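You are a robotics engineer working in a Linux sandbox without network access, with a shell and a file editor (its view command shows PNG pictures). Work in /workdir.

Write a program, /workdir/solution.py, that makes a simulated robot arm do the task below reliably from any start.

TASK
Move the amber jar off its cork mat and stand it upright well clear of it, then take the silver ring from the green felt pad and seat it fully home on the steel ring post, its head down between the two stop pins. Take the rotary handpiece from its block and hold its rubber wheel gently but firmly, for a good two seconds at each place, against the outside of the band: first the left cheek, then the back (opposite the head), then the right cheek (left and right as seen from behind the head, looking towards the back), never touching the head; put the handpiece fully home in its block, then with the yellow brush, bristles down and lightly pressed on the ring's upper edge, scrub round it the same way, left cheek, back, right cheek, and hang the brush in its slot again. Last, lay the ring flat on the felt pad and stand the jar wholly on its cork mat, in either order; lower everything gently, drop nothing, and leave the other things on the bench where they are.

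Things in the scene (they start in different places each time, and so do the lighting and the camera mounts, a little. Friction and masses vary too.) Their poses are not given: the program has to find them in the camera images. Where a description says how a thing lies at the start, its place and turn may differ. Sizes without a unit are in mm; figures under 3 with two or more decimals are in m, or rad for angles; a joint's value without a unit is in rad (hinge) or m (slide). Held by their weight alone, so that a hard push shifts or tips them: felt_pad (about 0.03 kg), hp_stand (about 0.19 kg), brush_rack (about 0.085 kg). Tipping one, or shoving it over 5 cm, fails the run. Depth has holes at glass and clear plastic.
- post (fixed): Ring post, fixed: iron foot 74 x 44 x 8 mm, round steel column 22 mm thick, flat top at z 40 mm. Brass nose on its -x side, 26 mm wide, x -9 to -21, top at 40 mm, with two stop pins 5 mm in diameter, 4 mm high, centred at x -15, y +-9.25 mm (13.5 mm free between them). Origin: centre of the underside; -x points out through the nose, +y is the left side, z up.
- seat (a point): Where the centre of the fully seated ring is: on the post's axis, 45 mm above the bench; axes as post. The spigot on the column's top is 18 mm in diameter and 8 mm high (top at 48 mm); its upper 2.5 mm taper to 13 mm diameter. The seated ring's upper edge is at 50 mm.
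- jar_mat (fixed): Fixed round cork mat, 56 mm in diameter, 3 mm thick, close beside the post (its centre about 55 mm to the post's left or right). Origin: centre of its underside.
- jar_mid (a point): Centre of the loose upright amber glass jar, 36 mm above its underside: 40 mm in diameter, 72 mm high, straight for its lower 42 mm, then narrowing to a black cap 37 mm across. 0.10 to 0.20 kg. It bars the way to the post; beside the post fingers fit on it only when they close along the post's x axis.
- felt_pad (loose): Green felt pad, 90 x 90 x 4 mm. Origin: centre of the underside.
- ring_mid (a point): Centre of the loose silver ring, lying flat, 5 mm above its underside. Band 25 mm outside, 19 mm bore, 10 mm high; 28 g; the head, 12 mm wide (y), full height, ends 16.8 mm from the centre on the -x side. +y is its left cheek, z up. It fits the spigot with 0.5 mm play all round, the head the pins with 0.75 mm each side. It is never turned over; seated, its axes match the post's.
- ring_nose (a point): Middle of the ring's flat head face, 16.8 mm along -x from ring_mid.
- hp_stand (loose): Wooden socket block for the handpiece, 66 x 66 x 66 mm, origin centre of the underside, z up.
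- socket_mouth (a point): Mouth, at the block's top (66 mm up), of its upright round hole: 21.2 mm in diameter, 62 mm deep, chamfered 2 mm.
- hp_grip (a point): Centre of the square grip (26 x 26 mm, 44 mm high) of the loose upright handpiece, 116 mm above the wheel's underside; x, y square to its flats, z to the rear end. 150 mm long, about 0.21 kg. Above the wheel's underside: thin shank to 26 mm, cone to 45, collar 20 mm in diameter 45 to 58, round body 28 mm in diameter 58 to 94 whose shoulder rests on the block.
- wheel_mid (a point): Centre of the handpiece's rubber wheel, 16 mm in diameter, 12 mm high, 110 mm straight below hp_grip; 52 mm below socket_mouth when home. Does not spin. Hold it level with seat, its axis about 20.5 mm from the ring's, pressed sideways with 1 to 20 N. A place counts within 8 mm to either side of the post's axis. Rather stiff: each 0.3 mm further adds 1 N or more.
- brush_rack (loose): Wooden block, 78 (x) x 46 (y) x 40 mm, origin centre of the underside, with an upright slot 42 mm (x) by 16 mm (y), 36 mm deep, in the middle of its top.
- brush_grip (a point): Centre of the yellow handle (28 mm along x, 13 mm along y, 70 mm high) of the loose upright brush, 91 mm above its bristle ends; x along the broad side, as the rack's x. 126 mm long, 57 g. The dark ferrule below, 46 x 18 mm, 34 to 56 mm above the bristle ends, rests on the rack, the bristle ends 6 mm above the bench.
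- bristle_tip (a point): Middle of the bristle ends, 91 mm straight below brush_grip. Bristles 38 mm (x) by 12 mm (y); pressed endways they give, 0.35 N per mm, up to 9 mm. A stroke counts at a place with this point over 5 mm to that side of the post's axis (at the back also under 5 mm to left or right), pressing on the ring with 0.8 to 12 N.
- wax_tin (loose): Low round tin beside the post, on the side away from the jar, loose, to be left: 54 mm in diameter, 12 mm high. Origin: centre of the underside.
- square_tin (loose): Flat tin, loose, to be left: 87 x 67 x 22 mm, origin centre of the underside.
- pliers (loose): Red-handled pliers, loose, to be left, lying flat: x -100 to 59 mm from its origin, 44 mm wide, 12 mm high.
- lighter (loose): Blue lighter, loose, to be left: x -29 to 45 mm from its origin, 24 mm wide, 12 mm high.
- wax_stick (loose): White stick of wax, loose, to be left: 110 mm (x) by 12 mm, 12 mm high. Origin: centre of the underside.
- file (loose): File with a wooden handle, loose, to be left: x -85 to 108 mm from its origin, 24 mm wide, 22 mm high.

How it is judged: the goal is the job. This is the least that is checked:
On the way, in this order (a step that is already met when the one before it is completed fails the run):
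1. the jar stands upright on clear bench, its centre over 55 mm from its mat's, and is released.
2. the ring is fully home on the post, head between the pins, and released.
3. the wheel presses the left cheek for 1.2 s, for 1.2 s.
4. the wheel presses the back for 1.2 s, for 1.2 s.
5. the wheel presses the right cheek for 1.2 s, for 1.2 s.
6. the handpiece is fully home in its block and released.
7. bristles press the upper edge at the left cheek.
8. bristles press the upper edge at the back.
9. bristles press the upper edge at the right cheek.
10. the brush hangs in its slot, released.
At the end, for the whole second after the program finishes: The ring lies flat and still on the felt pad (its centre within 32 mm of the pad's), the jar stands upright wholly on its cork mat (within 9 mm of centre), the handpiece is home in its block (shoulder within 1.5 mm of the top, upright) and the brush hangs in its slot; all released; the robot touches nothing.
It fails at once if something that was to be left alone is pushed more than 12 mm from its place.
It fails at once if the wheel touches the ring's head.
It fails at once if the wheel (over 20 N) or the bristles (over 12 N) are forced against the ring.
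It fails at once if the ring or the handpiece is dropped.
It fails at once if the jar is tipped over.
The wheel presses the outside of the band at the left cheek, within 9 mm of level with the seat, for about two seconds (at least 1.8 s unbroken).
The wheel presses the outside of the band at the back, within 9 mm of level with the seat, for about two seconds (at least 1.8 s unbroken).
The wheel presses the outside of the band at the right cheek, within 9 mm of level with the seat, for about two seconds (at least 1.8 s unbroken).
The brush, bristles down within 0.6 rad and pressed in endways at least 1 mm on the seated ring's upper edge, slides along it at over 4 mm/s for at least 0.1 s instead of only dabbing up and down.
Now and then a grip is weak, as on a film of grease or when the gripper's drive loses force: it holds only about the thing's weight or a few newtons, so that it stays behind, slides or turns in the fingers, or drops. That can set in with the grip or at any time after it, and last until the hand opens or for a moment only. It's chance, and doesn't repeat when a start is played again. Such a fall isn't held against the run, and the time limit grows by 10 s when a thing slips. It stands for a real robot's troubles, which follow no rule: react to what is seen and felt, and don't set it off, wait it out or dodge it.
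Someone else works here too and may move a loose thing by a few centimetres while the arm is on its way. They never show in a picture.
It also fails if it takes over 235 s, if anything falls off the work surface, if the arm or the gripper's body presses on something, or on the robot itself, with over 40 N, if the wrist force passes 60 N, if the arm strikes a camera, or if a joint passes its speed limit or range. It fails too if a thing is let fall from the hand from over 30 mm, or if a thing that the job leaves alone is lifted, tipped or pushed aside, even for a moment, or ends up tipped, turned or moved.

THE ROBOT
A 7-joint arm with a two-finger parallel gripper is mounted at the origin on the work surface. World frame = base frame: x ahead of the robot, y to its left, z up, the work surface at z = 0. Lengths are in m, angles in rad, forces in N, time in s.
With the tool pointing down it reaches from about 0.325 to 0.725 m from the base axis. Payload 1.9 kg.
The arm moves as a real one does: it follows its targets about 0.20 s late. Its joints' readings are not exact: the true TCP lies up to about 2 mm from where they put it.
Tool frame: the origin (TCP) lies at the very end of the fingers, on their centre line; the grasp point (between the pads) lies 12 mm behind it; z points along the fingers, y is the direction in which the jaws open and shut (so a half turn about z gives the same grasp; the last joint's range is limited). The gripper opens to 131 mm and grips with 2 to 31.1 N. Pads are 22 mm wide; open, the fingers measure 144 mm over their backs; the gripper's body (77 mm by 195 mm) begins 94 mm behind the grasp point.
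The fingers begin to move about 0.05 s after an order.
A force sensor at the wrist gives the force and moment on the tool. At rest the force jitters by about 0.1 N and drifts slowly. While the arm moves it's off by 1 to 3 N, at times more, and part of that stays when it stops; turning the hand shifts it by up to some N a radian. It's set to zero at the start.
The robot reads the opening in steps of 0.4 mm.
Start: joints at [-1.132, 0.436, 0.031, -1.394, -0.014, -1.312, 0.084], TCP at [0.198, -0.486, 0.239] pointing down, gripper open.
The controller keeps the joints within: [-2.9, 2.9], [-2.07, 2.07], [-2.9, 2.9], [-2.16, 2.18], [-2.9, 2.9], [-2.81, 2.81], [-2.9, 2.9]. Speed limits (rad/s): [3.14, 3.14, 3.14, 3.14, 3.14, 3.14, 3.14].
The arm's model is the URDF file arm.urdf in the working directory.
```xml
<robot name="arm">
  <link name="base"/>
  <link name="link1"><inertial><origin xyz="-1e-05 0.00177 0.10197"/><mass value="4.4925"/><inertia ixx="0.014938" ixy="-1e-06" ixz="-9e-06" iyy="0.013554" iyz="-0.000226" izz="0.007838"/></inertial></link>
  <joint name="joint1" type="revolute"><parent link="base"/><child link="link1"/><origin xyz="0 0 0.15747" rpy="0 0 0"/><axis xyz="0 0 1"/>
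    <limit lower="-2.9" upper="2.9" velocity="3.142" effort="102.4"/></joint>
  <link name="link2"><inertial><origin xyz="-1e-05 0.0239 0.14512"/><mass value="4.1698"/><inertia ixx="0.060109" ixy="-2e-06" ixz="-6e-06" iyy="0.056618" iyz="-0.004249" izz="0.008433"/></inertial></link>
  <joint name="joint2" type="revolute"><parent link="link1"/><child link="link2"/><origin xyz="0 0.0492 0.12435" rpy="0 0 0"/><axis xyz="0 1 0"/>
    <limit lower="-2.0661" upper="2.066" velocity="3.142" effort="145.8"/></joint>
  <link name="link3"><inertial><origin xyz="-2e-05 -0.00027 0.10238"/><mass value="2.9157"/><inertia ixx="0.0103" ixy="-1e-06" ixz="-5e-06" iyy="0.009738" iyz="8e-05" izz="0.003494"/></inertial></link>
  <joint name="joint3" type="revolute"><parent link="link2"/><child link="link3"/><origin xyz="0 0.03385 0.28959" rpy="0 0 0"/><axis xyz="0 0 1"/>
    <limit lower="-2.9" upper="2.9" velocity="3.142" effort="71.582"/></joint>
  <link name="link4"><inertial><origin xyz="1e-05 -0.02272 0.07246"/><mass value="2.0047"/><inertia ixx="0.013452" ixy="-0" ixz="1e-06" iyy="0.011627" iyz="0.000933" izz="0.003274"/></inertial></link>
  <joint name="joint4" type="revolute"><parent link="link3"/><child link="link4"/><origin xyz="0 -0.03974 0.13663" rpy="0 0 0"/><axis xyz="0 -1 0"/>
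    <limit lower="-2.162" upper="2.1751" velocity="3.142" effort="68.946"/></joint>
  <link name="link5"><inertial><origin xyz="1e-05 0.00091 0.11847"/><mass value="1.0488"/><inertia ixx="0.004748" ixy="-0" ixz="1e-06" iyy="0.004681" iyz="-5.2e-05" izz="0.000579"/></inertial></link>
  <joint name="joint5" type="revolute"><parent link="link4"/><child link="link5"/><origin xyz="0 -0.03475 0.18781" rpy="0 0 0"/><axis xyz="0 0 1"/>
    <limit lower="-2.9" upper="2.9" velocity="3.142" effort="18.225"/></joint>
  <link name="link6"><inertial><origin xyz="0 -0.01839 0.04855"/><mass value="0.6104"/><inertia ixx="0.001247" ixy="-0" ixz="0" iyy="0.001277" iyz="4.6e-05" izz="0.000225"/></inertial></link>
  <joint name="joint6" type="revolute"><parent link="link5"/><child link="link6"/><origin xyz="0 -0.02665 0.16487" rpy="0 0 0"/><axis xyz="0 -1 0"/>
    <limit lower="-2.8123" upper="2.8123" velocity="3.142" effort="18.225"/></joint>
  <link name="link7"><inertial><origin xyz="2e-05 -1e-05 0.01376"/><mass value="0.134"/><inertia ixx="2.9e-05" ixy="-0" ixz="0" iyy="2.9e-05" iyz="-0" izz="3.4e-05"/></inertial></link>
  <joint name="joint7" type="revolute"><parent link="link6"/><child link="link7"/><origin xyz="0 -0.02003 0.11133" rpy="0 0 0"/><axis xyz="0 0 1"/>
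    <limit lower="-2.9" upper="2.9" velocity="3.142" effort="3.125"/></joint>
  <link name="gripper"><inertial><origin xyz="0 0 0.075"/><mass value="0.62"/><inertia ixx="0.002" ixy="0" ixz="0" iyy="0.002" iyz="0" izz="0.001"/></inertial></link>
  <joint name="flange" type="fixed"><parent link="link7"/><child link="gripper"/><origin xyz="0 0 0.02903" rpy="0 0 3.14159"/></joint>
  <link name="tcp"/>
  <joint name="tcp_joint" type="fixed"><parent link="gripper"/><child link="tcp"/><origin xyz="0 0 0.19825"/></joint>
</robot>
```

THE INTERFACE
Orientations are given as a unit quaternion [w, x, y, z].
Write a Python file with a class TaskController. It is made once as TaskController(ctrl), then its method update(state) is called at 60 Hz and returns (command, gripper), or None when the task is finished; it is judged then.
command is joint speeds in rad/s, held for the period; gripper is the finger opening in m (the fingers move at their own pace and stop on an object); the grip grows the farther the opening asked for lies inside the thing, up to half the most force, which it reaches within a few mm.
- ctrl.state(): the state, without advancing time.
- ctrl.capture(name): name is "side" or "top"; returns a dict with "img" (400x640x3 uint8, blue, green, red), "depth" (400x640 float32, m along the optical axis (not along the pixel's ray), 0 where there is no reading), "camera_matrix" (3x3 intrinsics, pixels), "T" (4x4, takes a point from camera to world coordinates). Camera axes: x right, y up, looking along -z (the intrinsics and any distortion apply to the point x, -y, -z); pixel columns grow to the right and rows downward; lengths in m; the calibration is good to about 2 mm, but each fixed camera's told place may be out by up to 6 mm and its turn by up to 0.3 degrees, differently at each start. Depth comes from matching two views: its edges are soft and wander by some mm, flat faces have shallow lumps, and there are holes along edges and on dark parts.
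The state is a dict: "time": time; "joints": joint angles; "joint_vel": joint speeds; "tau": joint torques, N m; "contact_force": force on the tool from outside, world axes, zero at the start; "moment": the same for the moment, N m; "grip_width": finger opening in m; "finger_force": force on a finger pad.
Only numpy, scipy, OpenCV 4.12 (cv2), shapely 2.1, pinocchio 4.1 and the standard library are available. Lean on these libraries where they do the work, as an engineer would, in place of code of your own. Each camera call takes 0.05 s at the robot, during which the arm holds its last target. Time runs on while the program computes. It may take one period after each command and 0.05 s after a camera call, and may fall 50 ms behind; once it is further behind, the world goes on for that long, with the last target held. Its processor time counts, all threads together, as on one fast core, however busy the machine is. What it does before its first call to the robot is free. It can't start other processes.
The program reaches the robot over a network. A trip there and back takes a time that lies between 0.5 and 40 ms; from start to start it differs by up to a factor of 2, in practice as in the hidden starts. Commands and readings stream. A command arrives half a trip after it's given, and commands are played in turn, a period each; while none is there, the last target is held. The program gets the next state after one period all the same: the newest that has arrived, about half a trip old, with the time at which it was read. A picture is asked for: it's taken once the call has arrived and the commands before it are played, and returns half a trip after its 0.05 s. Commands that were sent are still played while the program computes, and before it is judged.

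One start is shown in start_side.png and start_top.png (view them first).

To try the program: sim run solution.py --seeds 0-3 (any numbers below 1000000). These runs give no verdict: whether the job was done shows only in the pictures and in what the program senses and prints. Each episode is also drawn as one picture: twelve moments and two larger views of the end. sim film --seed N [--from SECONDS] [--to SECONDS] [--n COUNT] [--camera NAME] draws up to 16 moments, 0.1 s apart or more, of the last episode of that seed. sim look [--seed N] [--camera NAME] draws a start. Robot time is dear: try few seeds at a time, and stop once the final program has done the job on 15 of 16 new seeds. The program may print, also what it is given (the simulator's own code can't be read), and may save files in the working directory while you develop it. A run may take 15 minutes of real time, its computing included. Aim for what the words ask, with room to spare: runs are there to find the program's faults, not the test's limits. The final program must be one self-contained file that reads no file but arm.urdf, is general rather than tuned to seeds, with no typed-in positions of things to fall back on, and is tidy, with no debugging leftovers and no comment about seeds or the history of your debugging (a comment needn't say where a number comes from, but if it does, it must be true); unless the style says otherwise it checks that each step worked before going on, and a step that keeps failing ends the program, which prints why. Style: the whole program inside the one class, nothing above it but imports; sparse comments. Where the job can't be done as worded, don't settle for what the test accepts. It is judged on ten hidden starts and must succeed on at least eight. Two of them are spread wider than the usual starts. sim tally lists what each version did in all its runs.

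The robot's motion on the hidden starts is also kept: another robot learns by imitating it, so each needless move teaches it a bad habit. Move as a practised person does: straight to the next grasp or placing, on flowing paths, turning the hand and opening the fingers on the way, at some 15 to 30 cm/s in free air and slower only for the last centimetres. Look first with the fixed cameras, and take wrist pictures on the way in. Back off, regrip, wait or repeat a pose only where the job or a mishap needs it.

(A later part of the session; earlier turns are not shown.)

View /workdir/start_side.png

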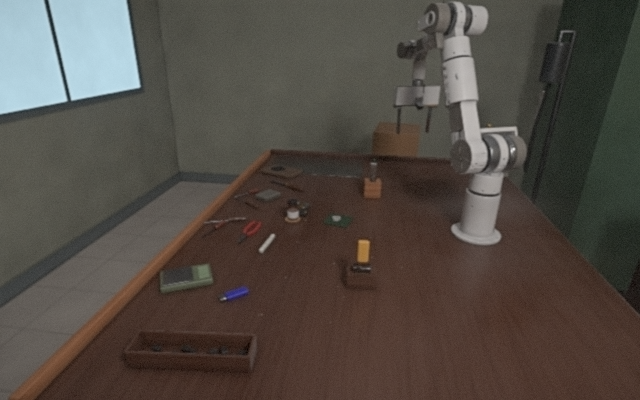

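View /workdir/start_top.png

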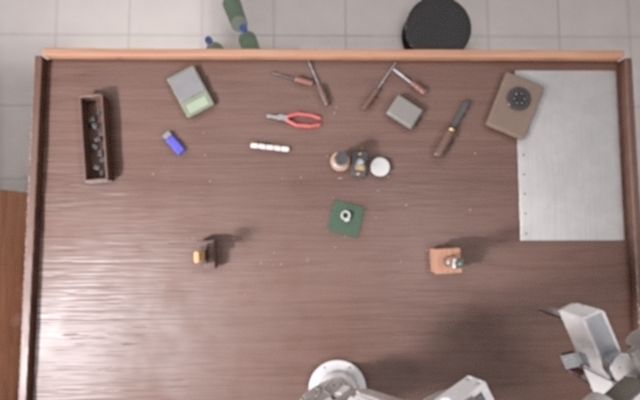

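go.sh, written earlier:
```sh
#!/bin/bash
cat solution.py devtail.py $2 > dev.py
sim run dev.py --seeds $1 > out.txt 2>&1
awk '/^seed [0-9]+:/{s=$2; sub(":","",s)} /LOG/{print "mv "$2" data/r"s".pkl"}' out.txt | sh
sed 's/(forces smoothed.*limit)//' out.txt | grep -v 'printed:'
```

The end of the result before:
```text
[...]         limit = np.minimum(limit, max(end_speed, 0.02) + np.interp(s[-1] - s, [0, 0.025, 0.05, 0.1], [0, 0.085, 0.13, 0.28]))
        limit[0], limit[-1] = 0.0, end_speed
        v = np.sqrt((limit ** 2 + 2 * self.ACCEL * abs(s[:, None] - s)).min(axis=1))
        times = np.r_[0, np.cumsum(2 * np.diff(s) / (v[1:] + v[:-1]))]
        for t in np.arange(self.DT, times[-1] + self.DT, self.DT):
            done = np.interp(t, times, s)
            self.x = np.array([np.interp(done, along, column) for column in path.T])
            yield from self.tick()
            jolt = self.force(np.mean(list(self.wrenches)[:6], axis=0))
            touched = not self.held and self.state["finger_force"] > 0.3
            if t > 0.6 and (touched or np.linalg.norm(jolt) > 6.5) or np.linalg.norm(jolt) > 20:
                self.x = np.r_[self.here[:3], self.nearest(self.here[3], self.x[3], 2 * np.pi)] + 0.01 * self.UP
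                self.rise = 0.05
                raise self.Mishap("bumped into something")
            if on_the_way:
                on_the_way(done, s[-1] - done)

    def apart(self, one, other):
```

```bash
cd /workdir && cat solution.py
```

```bash
cd /workdir && cat go.sh devtail.py audit.py rep.py; sim tally | tail -40
```

```text
from collections import deque
from types import SimpleNamespace

import cv2
import numpy as np
import pinocchio as pin
import shapely
from scipy import ndimage, spatial


class TaskController:
    """Polishes and brushes a ring. Each step is a generator that yields once per control period.

    The hand always points down; its target (x) and reading (here) are [x, y, z, yaw].
    Poses of things are [x, y, yaw] as the top camera sees them.
    """

    DT = 1 / 60
    SPEED, ACCEL, TURN_RADIUS = 0.28, 0.9, 0.16
    FLANGE = 0.198
    UP = np.array([0.0, 0.0, 1.0, 0.0])
    FIRM = 14.5  # least pad force of a sound grip, N
    PLACES = (np.pi / 2, 0.0, -np.pi / 2)
    TURNS = (0.4, -0.4, 0.8, -0.8, 1.2, -1.2)

    # Width between the pads, opening on the way in, and how far the thing reaches below and above the TCP.
    WIDTH = dict(jar=0.040, ring=0.025, handpiece=0.026, brush=0.013)
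    OPENING = dict(jar=0.072, ring=0.050, handpiece=0.062, brush=0.046)
    BELOW = dict(jar=0.021, ring=0.0022, handpiece=0.099, brush=0.068)
    ABOVE = dict(jar=0.051, ring=0.008, handpiece=0.051, brush=0.058)
    TOP = dict(jar=0.075, post=0.050, handpiece=0.158, brush=0.132, block=0.066, rack=0.040)
    RADIUS = dict(jar=0.02, post=0.02, handpiece=0.047, brush=0.045)
    HOLDER = dict(handpiece="block", brush="rack")
    STOWED_TIP = dict(handpiece=0.008, brush=0.006)

    class Mishap(Exception):
        pass

    class Slip(Mishap):
        pass

    class Moved(Mishap):
        pass

    def __init__(self, ctrl):
        cv2.setNumThreads(1)
        self.ctrl = ctrl
        self.model = pin.buildModelFromUrdf("arm.urdf")
        self.data = self.model.createData()
        self.tcp = self.model.getFrameId("tcp")
        self.shapes = self.make_shapes()
        self.cameras, self.poses, self.rough, self.twists, self.side_views, self.marks = {}, {}, {}, {}, {}, []
        self.wrenches, self.heights, self.squeezes = deque(maxlen=15), deque(maxlen=8), deque(maxlen=3)
        self.state = self.hand = self.here = self.q = self.x = None
        self.held = self.origin = self.seat = self.spot = self.wanted = None
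        self.hang = self.rise = 0.0
        self.opening = 0.131
        self.slipped = self.seated = self.scrubbed = False
        self.unpolished = list(self.PLACES)
        self.plan = self.job()

    def update(self, state):
        self.state = state
        self.hand = self.forward(state["joints"])
        self.here = np.r_[self.hand.translation, np.arctan2(self.hand.rotation[1, 0], self.hand.rotation[0, 0])]
        self.wrenches.append(np.r_[state["contact_force"], state["moment"]])
        self.heights.append(self.here[2])
        self.squeezes.append(state["finger_force"])
        try:
            next(self.plan)
        except StopIteration:
            return None
        except self.Mishap as why:
            print(f"Stopped: {why}")
            return None
        speeds = (self.inverse(self.x) - self.q) / self.DT
        speeds /= max(1.0, abs(speeds).max() / 2.6)
        self.q = self.q + speeds * self.DT
        return speeds, self.opening

    # ---- The job ----

    def job(self):
        yield from self.survey()
        # A step that is already done makes no move, so the last one only acts if the ring is seen off its pad.
        for step in (self.park_jar, self.seat_ring, self.polish, self.scrub, self.return_ring, self.return_jar,
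                     self.return_ring):
            trouble = None
            for _ in range(6):
                try:
                    if trouble:
                        yield from self.recover(trouble)
                    yield from step()
                    break
                except self.Mishap as why:
                    trouble = why
                    print(f"{step.__name__} at {self.state['time']:.1f} s: {why}")
            else:
                raise self.Mishap(f"{step.__name__} keeps failing: {trouble}")
        yield from self.follow([self.x, self.x + (self.rise + 0.02) * self.UP])
        yield from self.wait(0.2)

    def survey(self):
        # The arm takes up its sag on the first commands, so the target is read again once it has settled.
        self.q, self.x = self.state["joints"].copy(), self.here.copy()
        yield from self.wait(0.4)
        side, view = self.look("side"), self.look("top", frames=3)
        for name in ("handpiece", "brush", "jar", "post", "pad", "ring"):
            if not self.locate(name, view):
                raise self.Mishap(f"cannot find the {name}")
        self.poses["mat"] = self.poses["jar"].copy()
        self.side_views = {name: self.side_offset(name, side) for name in (*self.WIDTH, "block", "rack")}
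        self.spot = self.free_spot(view)
        yield from self.wait(0.05)
        self.q, self.x = self.state["joints"].copy(), self.here.copy()
        self.mark(view)

    def park_jar(self):
        if np.linalg.norm(self.poses["jar"][:2] - self.spot) < 0.015:
            return
        yield from self.pick("jar", self.jar_grasp)
        yaw = (self.x[3] + self.poses["ring"][2]) / 2
        yield from self.set_down(self.roomy(np.r_[self.to_arm(self.spot), self.hang, yaw], self.TURNS))

    def seat_ring(self):
        yield from self.pick("ring", self.ring_grasp)
        if self.ring_on_post():
            raise self.Mishap("the ring lies loose on the post")
        seat = self.target("post", 0.040 + self.hang)
        yield from self.hop(seat + 0.009 * self.UP, 0.008, 0.012, end_speed=0.007)
        yield from self.thread(seat[2])
        self.seat, self.seated = np.r_[self.here[:2], min(self.here[2], seat[2] + 0.0005), self.x[3]], True
        post = self.poses["post"][:2]
        self.marks.append((post, self.seat[:2] - post, 0.0005))
        yield from self.release()

    def thread(self, home):
        """Lowers the ring over the spigot, circling if it lands on top and twisting if the head lands on a pin."""
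        zero, yaw, keyed = self.wrench(), self.x[3], False
        circled = twisted = loaded = 0.0
        for _ in range(int(12 / self.DT)):
            force, torque, left = self.force(zero), (self.wrench(3) - zero)[5], self.here[2] - home
            self.comply(force, 2.5, 0.007)
            loaded = loaded + self.DT if force[2] > 1.5 else 0.0
            stuck = loaded > 0.05 and np.ptp(self.heights) < 0.0002
            if left < -0.002 or circled > 4:
                break
            if stuck and (left < 0.0012 or keyed and loaded > 0.8):
                return
            if twisted and not keyed and abs(torque) > 0.08:
                # The pins stop the twist, so the head is between them and the ring sits low in the fingers.
                keyed, loaded, self.x[3] = True, 0.0, self.here[3] + np.copysign(0.05, torque)
            elif stuck and left > 0.006 and (circled or loaded > 0.6):
                circled += self.DT
                self.x[:2] += 0.003 * circled * self.rot(4 * circled)[:, 0] * self.DT
            elif stuck and left <= 0.006 and not keyed and (twisted or loaded > 0.4):
                twisted += self.DT
                self.x[3] = yaw + np.interp(twisted, [0, 0.7, 2.1, 4.2, 7], [0, 0.11, -0.11, 0.22, -0.22])
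            yield from self.tick()
        raise self.Mishap("the ring will not go home")

    def polish(self):
        if not self.unpolished:
            return
        yield from self.pick("handpiece", lambda: self.tool_grasp("handpiece", np.pi / 2))
        yield from self.hop(self.wheel_at(self.unpolished[0], 0.024), 0.082, 0.02)
        while self.unpolished:
            yield from self.press_wheel(self.unpolished[0])
            angle = self.unpolished.pop(0)
            yield from self.follow([self.x, self.wheel_at(angle, 0.0245)], end_speed=0.02)
            if self.unpolished:
                u = np.linspace(0, 1, 40)
                angles = angle - np.pi / 4 * (1 - np.cos(np.pi * u))
                radii = 0.0245 + 0.005 * np.sin(np.pi * u)
                yield from self.follow([self.x, *map(self.wheel_at, angles, radii)])
        if (yield from self.stow()) > 0.008:
            self.unpolished = list(self.PLACES)
            raise self.Slip("the handpiece had slid down, so the wheel ran too low")

    def wheel_at(self, angle, radius):
        # The hand turns to press along the jaws' travel; pressed across it, the handpiece pivots on the pads.
        return self.around(angle, radius, 0.041 + self.hang, np.interp(abs(angle), [0, np.pi / 2], [-1.42, -0.15]))

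    def press_wheel(self, angle):
        outward = self.rot(self.poses["post"][2] + angle)[:, 0]
        yield from self.wait(0.1)
        zero, pressed = self.wrench(6), 0.0
        for _ in range(int(8 / self.DT)):
            force = self.force(zero)[:2] @ outward
            self.x[:2] -= outward * np.interp(force, [0.15, 0.4, 2.2, 6.5, 9.0], [0.01, 0.005, 0, 0, -0.008]) * self.DT
            pressed = pressed + self.DT if force > 1.5 else 0.0
            if pressed > 2.0:
                return
            if (self.here - self.seat)[:2] @ outward + 0.001 * force < 0.015:
                break
            yield from self.tick()
        raise self.Mishap("the wheel does not bear on the ring")

    def scrub(self):
        if self.scrubbed:
            return
        yield from self.pick("brush", lambda: self.tool_grasp("brush", np.pi))
        edge = 0.050 + self.hang
        yield from self.hop(self.around(np.pi / 2, 0.011, edge + 0.012), 0.058, 0.012, 0.025, check=self.check_brush)
        zero = self.wrench()
        for _ in range(int(2 / self.DT)):
            if self.here[2] < edge - 0.0045 or self.force(zero)[2] > 2.5:
                break
            self.x[2] = max(self.x[2] - 0.025 * self.DT, edge - 0.006)
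            yield from self.tick()
        z, forces = self.here[2] - 0.0008, []
        for u in np.linspace(0, 1, 270):
            self.x = self.around(np.pi / 2 * np.cos(np.pi * u) + 0.4 * np.sin(10 * np.pi * u), 0.011, z)
            yield from self.tick()
            forces.append(self.force(zero)[2])
            z += 0.003 * max(forces[-1] - 3.0, 0.0) * self.DT
        if np.reshape(forces, (3, -1)).mean(axis=1).min() < 0.9:
            raise self.Mishap("the bristles did not bear on the ring")
        self.scrubbed = True
        yield from self.stow()

    def return_ring(self):
        if not self.seated and self.apart("ring", "pad") < 0.026:
            return
        yield from self.pick("ring", self.ring_grasp)
        yield from self.lay_ring()

    def lay_ring(self):
        self.seated = False
        yield from self.set_down(self.roomy(self.target("pad", 0.004 + self.hang, self.x[3]), self.TURNS), rise=0.02)

    def return_jar(self):
        if self.apart("jar", "mat") < 0.004:
            return
        yield from self.pick("jar", self.jar_grasp)
        yield from self.set_down(self.beside_post("mat", 0.003 + self.hang))

    # ---- Handling ----

    def roomy(self, goal, turns):
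        """The goal, turned only if the gripper's body would otherwise come down on a standing tool."""
        tools = np.array([self.to_arm(self.poses[name][:2]) for name in self.HOLDER]) - goal[:2]
        body = shapely.box(-0.055, -0.098, 0.023, 0.098)
        turn = max((0.0, *turns), key=lambda a: min(0.03, body.distance(shapely.MultiPoint(tools @ self.rot(goal[3] + a)))))
        return goal + [0, 0, 0, turn]

    def beside_post(self, name, z):
        yaw = self.poses["post"][2]
        quarter = np.copysign(np.pi / 2, self.x[3] - yaw)
        return self.roomy(self.target(name, z, yaw + quarter), [-2 * quarter])

    def jar_grasp(self):
        z = self.BELOW["jar"] + 0.003 * (self.apart("jar", "mat") < 0.028)
        if self.apart("jar", "post") < 0.09:
            return self.beside_post("jar", z)
        # Gripped square to the way it was set down, the jar ends up centred both ways.
        square = self.nearest(self.poses["jar"][2] + np.pi / 2, self.x[3], np.pi)
        return self.roomy(self.target("jar", z, square), self.TURNS)

    def ring_on_post(self):
        return self.apart("ring", "post") < 0.015

    def ring_grasp(self):
        if self.ring_on_post():
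            return self.target("post", 0.040 + self.BELOW["ring"]) if self.seat is None else self.seat.copy()
        floor = 0.003 * (self.apart("ring", "mat") < 0.028)
        for name, half, top in (("pad", 0.045, 0.004), ("post", [0.037, 0.022], 0.008)):
            if (abs((self.poses["ring"] - self.poses[name])[:2] @ self.rot(self.poses[name][2])) < half).all():
                floor = top
        return self.target("ring", floor + self.BELOW["ring"])

    def tool_grasp(self, name, symmetry):
        yaw = self.nearest(self.poses[name][2] + self.twists.get(name, 0.0), self.poses["post"][2], symmetry)
        return self.target(name, self.STOWED_TIP[name] + self.BELOW[name], yaw)

    def pick(self, name, grasp):
        self.wanted, goal = name, grasp()
        if np.linalg.norm((goal - self.x)[:2]) < 0.006:
            yield from self.follow([self.x, np.r_[self.x[:2], goal[2], self.x[3]]], speed=0.1)
        else:
            on_post = name == "ring" and self.ring_on_post()
            if name in self.refresh(self.look("top")) and not on_post:
                raise self.Mishap(f"cannot find the {name}")
            yield from self.hop(grasp(), self.rise, self.ABOVE[name] + 0.018, opening=self.OPENING[name],
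                                check=None if on_post else lambda: self.check_place(name))
        yield from self.wait(0.1)
        self.opening = self.WIDTH[name] + 0.012
        yield from self.wait(0.05)
        view, zero = self.look("top"), self.wrench(8)
        self.mark(view)
        self.refresh(view)
        yield from self.close(name)
        if name == "handpiece":
            yield from self.square_up(np.copysign(1.0, (self.wrench(8) - zero)[5]))
        self.origin, self.rise = self.x.copy(), self.ABOVE[name] + 0.015
        if not -0.0025 < self.state["grip_width"] - self.WIDTH[name] < 0.004:
            raise self.Mishap(f"the fingers missed the {name}")
        self.held, self.hang, self.slipped = name, self.BELOW[name], False

    def close(self, name):
        width, widths = self.WIDTH[name], deque(maxlen=4)
        for _ in range(60):
            self.opening = max(width - 0.012, min(self.opening - 0.0007, width + 0.006))
            yield
            widths.append(self.state["grip_width"])
            if min(self.squeezes) > self.FIRM and np.ptp(widths) < 0.0002:
                break
        self.opening = width - 0.012

    def square_up(self, way):
        """The square grip can jam askew between the pads; the extra width tells by how much."""
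        for _ in range(2):
            extra = self.state["grip_width"] - self.WIDTH["handpiece"]
            if not 0.0018 < extra < 0.012:
                return
            self.opening = self.state["grip_width"] + extra + 0.004
            yield from self.follow([self.x, self.x + [0, 0, 0, way * extra / 0.019]])
            yield from self.wait(0.05)
< truncated lines 319-665 >
...n (green > red + 1) & (green > blue + 4) & ~(abs(view.points[..., 2]) > 0.025)

    def candidates(self, name, view):
        """Rough positions of whatever looks like the thing from above."""
        x, y, z = cv2.split(view.points)
        reach = (x > 0.15) & (x * x + y * y < 0.78 ** 2)

        def patches(mask, least):
            mask = cv2.morphologyEx(np.uint8(mask & reach), cv2.MORPH_OPEN, np.ones((3, 3)))
            _, labels, stats, _ = cv2.connectedComponentsWithStats(mask)
            return [view.points[v:v + h, u:u + w][labels[v:v + h, u:u + w] == k]
                    for k, (u, v, w, h, area) in enumerate(stats) if k and least <= area < 2000]
        if name == "pad":
            return [np.array(cv2.minAreaRect(p[:, :2].copy())[0]) for p in patches(self.green(view), 500)]
        if name == "ring":
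            pixel = view.cam.eye[2] / view.cam.matrix[0, 0]
            band = np.exp(-((pixel * np.hypot(*np.mgrid[-6:7, -6:7]) - 0.011) / 0.0055) ** 2)
            match = cv2.matchTemplate(view.image[..., 0].copy(), np.float32(band), cv2.TM_CCOEFF_NORMED)
            match = np.pad(match, 6) * (reach & (z < 0.06))
            ray = view.cam.rays[np.unravel_index(match.argmax(), match.shape)]
            return [(view.cam.eye + ray * (0.014 - view.cam.eye[2]) / ray[2])[:2]] if match.max() > 0.7 else []
        floor, low, high, least = dict(jar=(0.055, 0.064, 0.085, 60), post=(0.028, 0.036, 0.057, 35),
                                       handpiece=(0.09, 0.142, 0.17, 25), brush=(0.085, 0.11, 0.141, 25),
                                       block=(0.05, 0.06, 0.078, 350), rack=(0.028, 0.034, 0.052, 220))[name]
        if name in ("jar", "post"):
            for other in {"handpiece", "brush", "jar"} - {name}:
                x0, y0 = np.float32(self.poses[other][:2])
                reach &= np.hypot(x - x0, y - y0) > self.RADIUS[other] + 0.01
        tops = [(p, np.percentile(p[:, 2], 95)) for p in patches(z > floor, least) if name != "jar" or len(p) < 300]
        return [p[p[:, 2] > top - 0.018, :2].mean(axis=0) for p, top in tops if low < top < high]

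    def hidden(self, name, view, xy, margin=7):
        pose = np.r_[xy, self.poses[name][2]]
        outline = np.vstack([self.pixels(view.cam, part, pose) for part in self.shapes[name].parts])
        u0, v0 = np.maximum(outline.min(axis=0) - margin, 0).astype(int)
        u1, v1 = (outline.max(axis=0) + margin).astype(int)
        return (view.points[v0:v1, u0:u1, 2] > 0.175).sum() > 3

    def locate(self, name, view):
        """Updates the thing's pose. False if it is not to be seen although the arm does not cover its place."""
        known = self.poses.get(name)
        anchor = self.poses.get(name, self.poses.get("jar", np.zeros(3)))[:2]
        covered = known is not None and self.hidden(name, view, anchor)
        within = np.inf if known is None or name == "ring" and not covered else 0.09
        found = [xy for xy in self.candidates(name, view) if np.linalg.norm(xy - anchor) < within]
        if not found:
            return covered
        rough = min(found, key=lambda xy: np.linalg.norm(xy - anchor))
        unmoved = np.linalg.norm(rough - self.rough.get(name, np.inf)) < (0.006 if name == "ring" else 0.012)
        if unmoved or known is not None and self.hidden(name, view, rough):
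            return True
        shape = self.shapes[name]
        tries = [self.fit(view, shape, [*rough + shape.lead * self.rot(yaw)[:, 0], yaw], 4)
                 for yaw in self.likely_turns(name, view, rough)]
        pose = min(tries, key=lambda fit: (name == "post" and not self.brass_ahead(view, fit[0]), fit[1]))[0]
        for _ in range(2):
            pose, _ = self.fit(view, shape, pose, 6)
        if shape.period:
            pose[2] = self.nearest(pose[2], 0.0 if known is None or name == "ring" else known[2], shape.period)
        self.poses[name], self.rough[name] = pose, rough
        if name in self.HOLDER:
            self.poses[self.HOLDER[name]], self.rough[self.HOLDER[name]] = pose.copy(), pose[:2]
        if name == "handpiece":
            self.twists[name] = np.clip(self.fit(view, self.shapes["flats"], pose, 3)[0][2] - pose[2], -0.19, 0.19)
        return True

    def likely_turns(self, name, view, xy):
        shape = self.shapes[name]
        if name == "post":
            dx, dy = self.poses["jar"][:2] - xy
            return [np.arctan2(dy, dx) + side * np.pi / 2 + skew for side in (-1, 1) for skew in (-0.3, 0, 0.3)]
        if name in (*self.HOLDER, *self.HOLDER.values()):
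            outline, _, top = shape.parts[0][:3]
            p = view.points[abs(view.points[..., 2] - 0.8 * top) < 0.4 * top][:, :2] - xy
            p = p[np.linalg.norm(p, axis=1) < 0.055]
            yaws = np.arange(0, shape.period, 0.04)
            spill = [np.maximum(abs(p @ self.rot(yaw)) - outline.max(axis=0), 0).sum() for yaw in yaws]
            return yaws[np.argmin(spill)] + np.array([-0.12, 0.12])
        return np.arange(8 if shape.period else 1) * shape.period / 8

    def brass_ahead(self, view, pose):
        """Whether a post standing so has its nose yellower than its steel spigot."""
        nose = pose[:2] - 0.015 * self.rot(pose[2])[:, 0]
        u, v = self.project(view.cam, np.array([[*nose, 0.040], [*pose[:2], 0.048]])).T
        yellow = ndimage.map_coordinates(view.image[..., 1] - view.image[..., 0], [v, u], order=1)
        return yellow[0] > yellow[1] + 6

    def refresh(self, view):
        """Follows whatever has been moved; returns the names of things that are missing."""
        names = ["pad"] + [self.HOLDER.get(name) if name == self.held else name for name in self.WIDTH]
        missing = [name for name in names if name and not (name == "ring" and self.seated) and not self.locate(name, view)]
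        mat = self.poses["mat"]
        if "mat" not in self.rough and self.apart("jar", "mat") > 0.07 and not self.hidden("mat", view, mat[:2]):
            self.poses["mat"], self.rough["mat"] = self.fit(view, self.shapes["mat"], mat, 6)[0], mat[:2]
        return missing

    def side_offset(self, name, view):
        """Where the side camera sees the thing, relative to its known place, and with how many pixels."""
        xy = self.poses[name][:2]
        if name == "ring":
            eye, rays = view.cam.eye, view.cam.rays
            flat = np.float32(eye[:2] - xy) + rays[..., :2] * (0.01 - eye[2]) / np.minimum(rays[..., 2:], -0.01)
            near = np.hypot(flat[..., 0], 0.8 * flat[..., 1]) < 0.026
            if np.mean(view.points[near][:, 2] < 0.022) < 0.93:
                return None
            red = view.image[near][:, 2]
            seen = flat[near][red > 1.4 * np.percentile(red, 25) + 25]
        else:
            low, high = dict(jar=(0.056, 0.08), handpiece=(0.09, 0.14), brush=(0.08, 0.12),
                             block=(0.02, 0.05), rack=(0.015, 0.032))[name]
            seen = view.points[(view.points[..., 2] > low) & (view.points[..., 2] < high)][:, :2] - xy
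            seen = seen[np.linalg.norm(seen, axis=1) < 0.075]
            for other, radius in self.RADIUS.items():
                if name not in (other, self.HOLDER.get(other)):
                    seen = seen[np.linalg.norm(seen + xy - self.poses[other][:2], axis=1) > radius + 0.008]
        return (np.median(seen, axis=0) if len(seen) else np.zeros(2)), len(seen)

    def check_place(self, name):
        """A last look from the side, as the hand is about to go down and hides the thing from above."""
        before, now = self.side_views[name], self.side_offset(name, self.look("side"))
        if before is None or now is None or before[1] < 10 or now[1] < 10 and name != "ring":
            return
        share = min(before[1], now[1]) / max(before[1], now[1])
        allowed = np.array([0.011, 0.015]) + (1 - share) * (0.06 if name in ("block", "rack") else 0.02)
        if (abs(now[0] - before[0]) > allowed).any() or name == "ring" and now[1] < 0.3 * before[1]:
            self.side_views[name] = None
            raise self.Moved(f"the {name} has been moved")

    def check_brush(self):
        """Looks for bristles where there should be air, in case the brush has slid down unfelt."""
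        p = self.look("side").points
        below = (abs(p[..., :2] - (self.x + self.here)[:2] / 2) < 0.03).all(axis=2)
        if (below & (p[..., 2] > self.TOP["post"] + 0.008) & (p[..., 2] < self.here[2] - self.hang - 0.008)).sum() > 10:
            raise self.Slip("the brush has slid down")

    @staticmethod
    def box(x0, x1, half, z0, z1, side, top=None):
        outline = np.array([[x0, -half], [x1, -half], [x1, half], [x0, half]])
        return outline / 1000, z0 / 1000, z1 / 1000, side, top or side

    @staticmethod
    def disc(radius, z0, z1, side, x=0, bore=0):
        angles = np.linspace(0, 2 * np.pi, 25)
        circle = np.c_[np.cos(angles), np.sin(angles)]
        outline = np.r_[radius * circle, bore * circle[::-1]] if bore else radius * circle
        return (outline + [x, 0]) / 1000, z0 / 1000, z1 / 1000, side, side

    def make_shapes(self):
        """How the things look: prisms in mm, in drawing order, with a number for each patch of colour."""
        box, disc = self.box, self.disc

        def shape(parts, shaded, period=0.0, rim=3, lead=0.0, grain=6):
            return SimpleNamespace(parts=parts, shaded=shaded, rim=rim, grain=grain, period=period, lead=lead)
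        block, rack = box(-33, 33, 33, 0, 66, 1, 2), box(-39, 39, 23, 0, 40, 1, 2)
        return dict(
            post=shape([box(-37, 37, 22, 0, 8, 1), disc(4, 10, 10, 2, x=-28.5), disc(4, 10, 10, 3, x=28.5),
                        disc(11, 40, 40, 4), box(-21, -9, 12, 34, 40, 5), disc(9, 40, 46, 6)],
                       [1, 6], 2 * np.pi, rim=1, lead=0.005),
            ring=shape([disc(12.3, 4, 14, 1), box(-16.5, -10, 5.7, 4, 14, 1), disc(9.3, 4, 4, 2),
                        disc(12.3, 14, 14, 3, bore=9.6), box(-16.5, -10, 5.7, 14, 14, 3)], [], 2 * np.pi, lead=0.002),
            jar=shape([disc(20, 4, 40, 1), disc(19.5, 41, 46, 2), disc(18.3, 60, 73, 2)], [1], rim=2),
            block=shape([block, disc(12.5, 66, 66, 3), disc(9, 50, 50, 4)], [1, 2], np.pi / 2),
            rack=shape([rack, box(-21, 21, 8, 40, 40, 3)], [1, 2, 3], np.pi),
            mat=shape([disc(28, 0, 3, 1)], [1]),
            pad=shape([box(-45, 45, 45, 0, 4, 1)], [1], np.pi / 2, grain=10),
            handpiece=shape([block, disc(14, 66, 102, 3), box(-13, 13, 13, 102, 146, 4, 5), disc(10, 146, 156, 6),
                             disc(5, 156, 158, 7)], [1, 2, 5], np.pi / 2),
            flats=shape([disc(14, 66, 102, 1), box(-12.5, 12.5, 12.5, 102, 146, 2, 3), disc(12, 146, 156, 4),
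                         disc(5, 156, 158, 5)], [], np.pi / 2, rim=2, grain=4),
            brush=shape([rack, box(-23, 23, 9, 40, 62, 3), box(-13, 13, 5.5, 71, 130, 4, 5)], [1, 2, 3], np.pi))

    def pixels(self, cam, part, pose):
        outline, z0, z1 = part[:3]
        xy = outline @ self.rot(pose[2]).T + pose[:2]
        return self.project(cam, np.column_stack([np.vstack([xy, xy]), np.repeat([z0, z1], len(xy))]))

    def fit(self, view, shape, pose, rounds, hidden=None):
        """Draws the shape and moves it until it matches the picture; its colours are solved for as it goes."""
        fine, pose = 8, np.array(pose, float)
        extent = np.vstack([self.pixels(view.cam, part, pose) for part in shape.parts])
        corner = np.maximum(extent.min(axis=0) - 4, 0).astype(int)
        w, h = np.minimum(extent.max(axis=0) + 6, view.depth.shape[::-1]).astype(int) - corner
        window = np.s_[corner[1]:corner[1] + h, corner[0]:corner[0] + w]
        patch = soft = view.image[window]
        for _ in range(4):  # undoes the camera's sharpening
            soft = (patch + 0.6 * cv2.GaussianBlur(soft, (0, 0), 1.3)) / 1.6
        light = 255 * (soft / 255) ** 2.2
        gain = 60 / (cv2.GaussianBlur(light.mean(axis=2), (0, 0), 1.5).reshape(-1, 1) + 5)
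        count = max(part[4] for part in shape.parts) + 1
        cells = count * np.arange(h * w).reshape(h, w).repeat(fine, 0).repeat(fine, 1)

        def draw(at):
            canvas = np.zeros(cells.shape, np.uint8)
            for part in shape.parts:
                px = np.int32(np.round(((self.pixels(view.cam, part, at) - corner + 0.5) * fine - 0.5) * 16))
                if part[2] > part[1]:
                    cv2.fillPoly(canvas, [cv2.convexHull(px)], part[3], shift=4)
                cv2.fillPoly(canvas, [px[len(px) // 2:]], part[4], shift=4)
            cover = np.bincount((cells + canvas).ravel(), minlength=h * w * count).reshape(h, w, count)
            return cv2.GaussianBlur(np.float32(cover) / fine ** 2, (0, 0), 1.25).reshape(-1, count)
        used = cv2.dilate(np.uint8(draw(pose)[:, 0] < 0.5).reshape(h, w),
                          cv2.getStructuringElement(cv2.MORPH_ELLIPSE, (2 * shape.rim + 1,) * 2)) > 0
        if hidden is not None:
            used &= ~ndimage.binary_dilation(hidden[window], iterations=4)
        used = used.ravel()
        if used.sum() < 40:
            return pose, np.inf
        light, gain = light.reshape(-1, 3)[used], gain[used]
        light = light - light.mean(axis=0)
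        hats = [np.maximum(0, 1 - abs(np.linspace(0, n // shape.grain, n)[:, None] - np.arange(n // shape.grain + 1)))
                for n in (h, w)]
        shading = 0.3 * np.kron(*hats)[used]

        def basis(at):
            cover = draw(at)[used]
            return np.hstack([cover] + [cover[:, [k]] * shading for k in [0] + shape.shaded])
        steps = np.diag([0.0007, 0.0007, 0.0009 / abs(shape.parts[0][0]).max()])[:3 if shape.period else 2]
        weight = gain
        for _ in range(rounds):
            terms = basis(pose)
            live = terms.max(axis=0) > 0.01
            weighted = terms[:, live] * weight
            inverse = np.linalg.inv(weighted.T @ weighted + 0.01 * np.eye(live.sum()))
            colours = np.zeros((len(live), 3))
            colours[live] = inverse @ (weighted.T @ (light * weight))
            miss = light - terms @ colours
            spread = (miss * weight).T @ (miss * weight) / len(miss)
            whiten = np.linalg.inv(np.linalg.cholesky(spread + 0.05 * np.trace(spread) * np.eye(3))).T
            miss = miss @ whiten
            slopes = [(basis(pose + step) - basis(pose - step)) @ (colours @ whiten) * weight / 2 for step in steps]
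            jac = np.array([(slope - weighted @ (inverse @ (weighted.T @ slope))).ravel() for slope in slopes])
            normal = jac @ jac.T
            move = np.linalg.solve(normal + (1e-3 * np.trace(normal) + 1e-9) * np.eye(len(steps)), jac @ (miss * weight).ravel())
            pose += np.clip(move, -4, 4) @ steps
            error = ((miss * gain) ** 2).sum(axis=1, keepdims=True)
            weight = gain / np.sqrt(1 + error / (2 * error.mean()))
        return pose, np.trace(spread) / np.var(light * gain, axis=0).sum()
```

```text
#!/bin/bash
cat solution.py devtail.py $2 > dev.py
sim run dev.py --seeds $1 > out.txt 2>&1
awk '/^seed [0-9]+:/{s=$2; sub(":","",s)} /LOG/{print "mv "$2" data/r"s".pkl"}' out.txt | sh
sed 's/(forces smoothed.*limit)//' out.txt | grep -v 'printed:'

import pickle as _p, time as _t, traceback as _tb
_B=TaskController
class _C:
    def __init__(s,c,o): s.c=c; s.o=o
    def state(s): return s.c.state()
    def capture(s,n):
        r=s.c.capture(n); s.o._pics.append((n,s.o.state,r)); return r
class TaskController(_B):
    def __init__(s,c):
        s._pics=[]; s._log=[]; s._ev=[]; s._lefts=[]; super().__init__(_C(c,s))
    def _where(s):
        g=s.plan; o=[]
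        while g is not None and hasattr(g,'gi_code'): o.append(g.gi_code.co_name); g=g.gi_yieldfrom
        return '/'.join(n for n in o[1:] if n not in('tick',))
    def locate(s,name,view,*a,**k):
        old=s.poses.get(name); t=_t.process_time(); r=super().locate(name,view,*a,**k); new=s.poses.get(name)
        if old is not None and new is not old and (np.linalg.norm((new-old)[:2])>.004 or name not in('jar','ring')): print('MOVED %.1f'%s.state['time'],name,((new-old)*[1e3,1e3,57.3]).round(1))
        if new is not old or not r: s._ev.append((s.state['time'],'locate %s %s %s %.2fs'%(name,r,'' if new is old else (new*[1e3,1e3,57.3]).round(1),_t.process_time()-t)))
        return r
    def lower(s,*a,**k):
        r=yield from super().lower(*a,**k); s._lefts.append('%s %.1f'%(s.held[0],r[0]*1e3)+'~'*int(r[1])); return r
    def thread(s,h):
        t=s.state['time']; x=s.x.copy(); yield from super().thread(h); s._lefts.append('SEAT %.1f %.1fs %s'%((s.here[2]-h)*1e3,s.state['time']-t,((s.here-x)[[0,1,3]]*[1e3,1e3,57.3]).round(1)))
    def square_up(s,w):
        a=s.state['grip_width']; y=s.x[3]; yield from super().square_up(w)
        if a>.0265: s._lefts.append('SQ %.1f>%.1f way %d turn %.0f'%(a*1e3,s.state['grip_width']*1e3,w,(s.x[3]-y)*57.3))
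    def mark(s,v):
        t=_t.process_time(); super().mark(v); s._ev.append((s.state['time'],'mark %d %s %.2fs'%(len(s.marks),(np.r_[s.marks[-1]]*1e3).round(1),_t.process_time()-t)))
    def update(s,st):
        try: r=super().update(st)
        except Exception: print(_tb.format_exc()); r=None
        w=s._where()
        s._log.append(dict(st,x=(s.x if s.x is not None else s.here).copy(),here=s.here,op=s.opening,where=w,held=s.held or ''))
        if r is None:
            n='data/run_%d.pkl'%int(abs(s._pics[0][2]['T'][0,3])*1e7); print('LOG',n,'t=%.1f'%st['time'],' | '.join(s._lefts))
            wk=[l for l in s._log if l['held'] and l['finger_force']<12]
            for g in np.split(np.array(wk),np.where(np.diff([l['time'] for l in wk])>.3)[0]+1):
                if len(g): print('WEAK %.2f-%.2f'%(g[0]['time'],g[-1]['time']),g[0]['held'],g[0]['where'],'ff %.1f'%np.median([l['finger_force'] for l in g]))
            _p.dump(dict(log=s._log,pics=s._pics[:34],ev=s._ev,poses=s.poses,marks=s.marks,seat=getattr(s,'seat',None)),open(n,'wb'))
        return r

_B3=TaskController
class TaskController(_B3):
    def job(s):
        yield from super().job()
        yield from s.hop(np.r_[s.rot(1.25)[:,0]*.42,.22,s.x[3]],.05,0.); yield from s.wait(.3)
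        n=len(s._pics); s.look('top',2); s._pics[4:]=s._pics[4:n][:28]+s._pics[n:]
from util import *; import sys
np.set_printoptions(precision=1,suppress=True,linewidth=220); out=[]
for s in sys.argv[1:]:
    R,T,V=replay(s); L=R['log']; A={k:np.array([l[k] for l in L]) for k in L[0]}; t=A['time']; yaw=T.poses['post'][2]; rel=(A['here'][:,:2]-R['seat'][:2])@T.rot(yaw)*1e3
    o=[]; idx=np.where(np.char.endswith(A['where'],'press_wheel'))[0]
    for g in np.split(idx,np.where(np.diff(idx)>1)[0]+1):
        F=np.linalg.norm((A['moment']-A['moment'][g[0]-6:g[0]].mean(0))[:,:2],axis=1)/.291; a=g[0]+np.argmax(F[g]>1); b=a+np.argmax(F[a:]<.9)
        o.append('%.1fs %.1fN %s'%(t[b]-t[a],F[a:b].max(),rel[a]))
    m=np.char.endswith(A['where'],'scrub'); i=np.where(m)[0]; f=A['contact_force'][i[-260:],2]-A['contact_force'][i[0]-15:i[0],2].mean()
    v=V[-1][2]; T.rough={'mat':0}; old=dict(T.poses); miss=T.refresh(v)
    print(s,*o,'brush %.1f..%.1f'%tuple(np.percentile(f,[3,97])),miss,'ring-pad %.1f jar-mat %.1f'%(T.apart('ring','pad')*1e3,T.apart('jar','mat')*1e3),*[(T.poses[k]-old[k])*[1e3,1e3,57.3] for k in('handpiece','brush')])
    col=[]
    for k,z in(('mat',.03),('pad',0),('handpiece',.08),('brush',.06)):
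        u,w=T.project(v.cam,np.r_[T.poses[k][:2],z]).astype(int); col.append(cv2.resize(v.image[w-26:w+26,u-26:u+26].astype(np.uint8),(210,210),interpolation=cv2.INTER_CUBIC))
    out.append(np.vstack(col))
cv2.imwrite('pics/a.png',np.hstack(out))
versions 1-3: 17 runs
version 4, dev.py: 1 runs, on seeds 0; peak wrist force 6 N, highest fall 0 mm, largest shift of a thing to be left alone 0 mm
version 5, dev.py: 1 runs, on seeds 0; peak wrist force 24 N, highest fall 0 mm, largest shift of a thing to be left alone 0 mm
version 6, dev.py: 1 runs, on seeds 0; peak wrist force 16 N, highest fall 0 mm, largest shift of a thing to be left alone 0 mm
version 7, dev.py: 3 runs, on seeds 1-3; peak wrist force 25 N, highest fall 0 mm, largest shift of a thing to be left alone 0 mm
version 8, dev.py: 4 runs, on seeds 1-4; peak wrist force 1 N, highest fall 0 mm, largest shift of a thing to be left alone 0 mm
version 9, dev.py: 2 runs, on seeds 1-2; peak wrist force 6 N, highest fall 0 mm, largest shift of a thing to be left alone 0 mm
version 10, dev.py: 6 runs, on seeds 4-9; peak wrist force 6 N, highest fall 0 mm, largest shift of a thing to be left alone 0 mm
version 11, dev.py: 5 runs, on seeds 1-2,4-6; peak wrist force 42 N, highest fall 71 mm, largest shift of a thing to be left alone 0 mm
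version 12, dev.py: 4 runs, on seeds 1,4-6; peak wrist force 37 N, highest fall 38 mm, largest shift of a thing to be left alone 0 mm
version 13, dev.py: 6 runs, on seeds 10-15; peak wrist force 6 N, highest fall 0 mm, largest shift of a thing to be left alone 0 mm
version 14, cap.py: 30 runs, on seeds 100-129; peak wrist force 0 N, highest fall 0 mm, largest shift of a thing to be left alone 0 mm
version 15, dev.py: 4 runs, on seeds 105,113,120-121; peak wrist force 6 N, highest fall 0 mm, largest shift of a thing to be left alone 0 mm
The program as it stands hasn't run.
```

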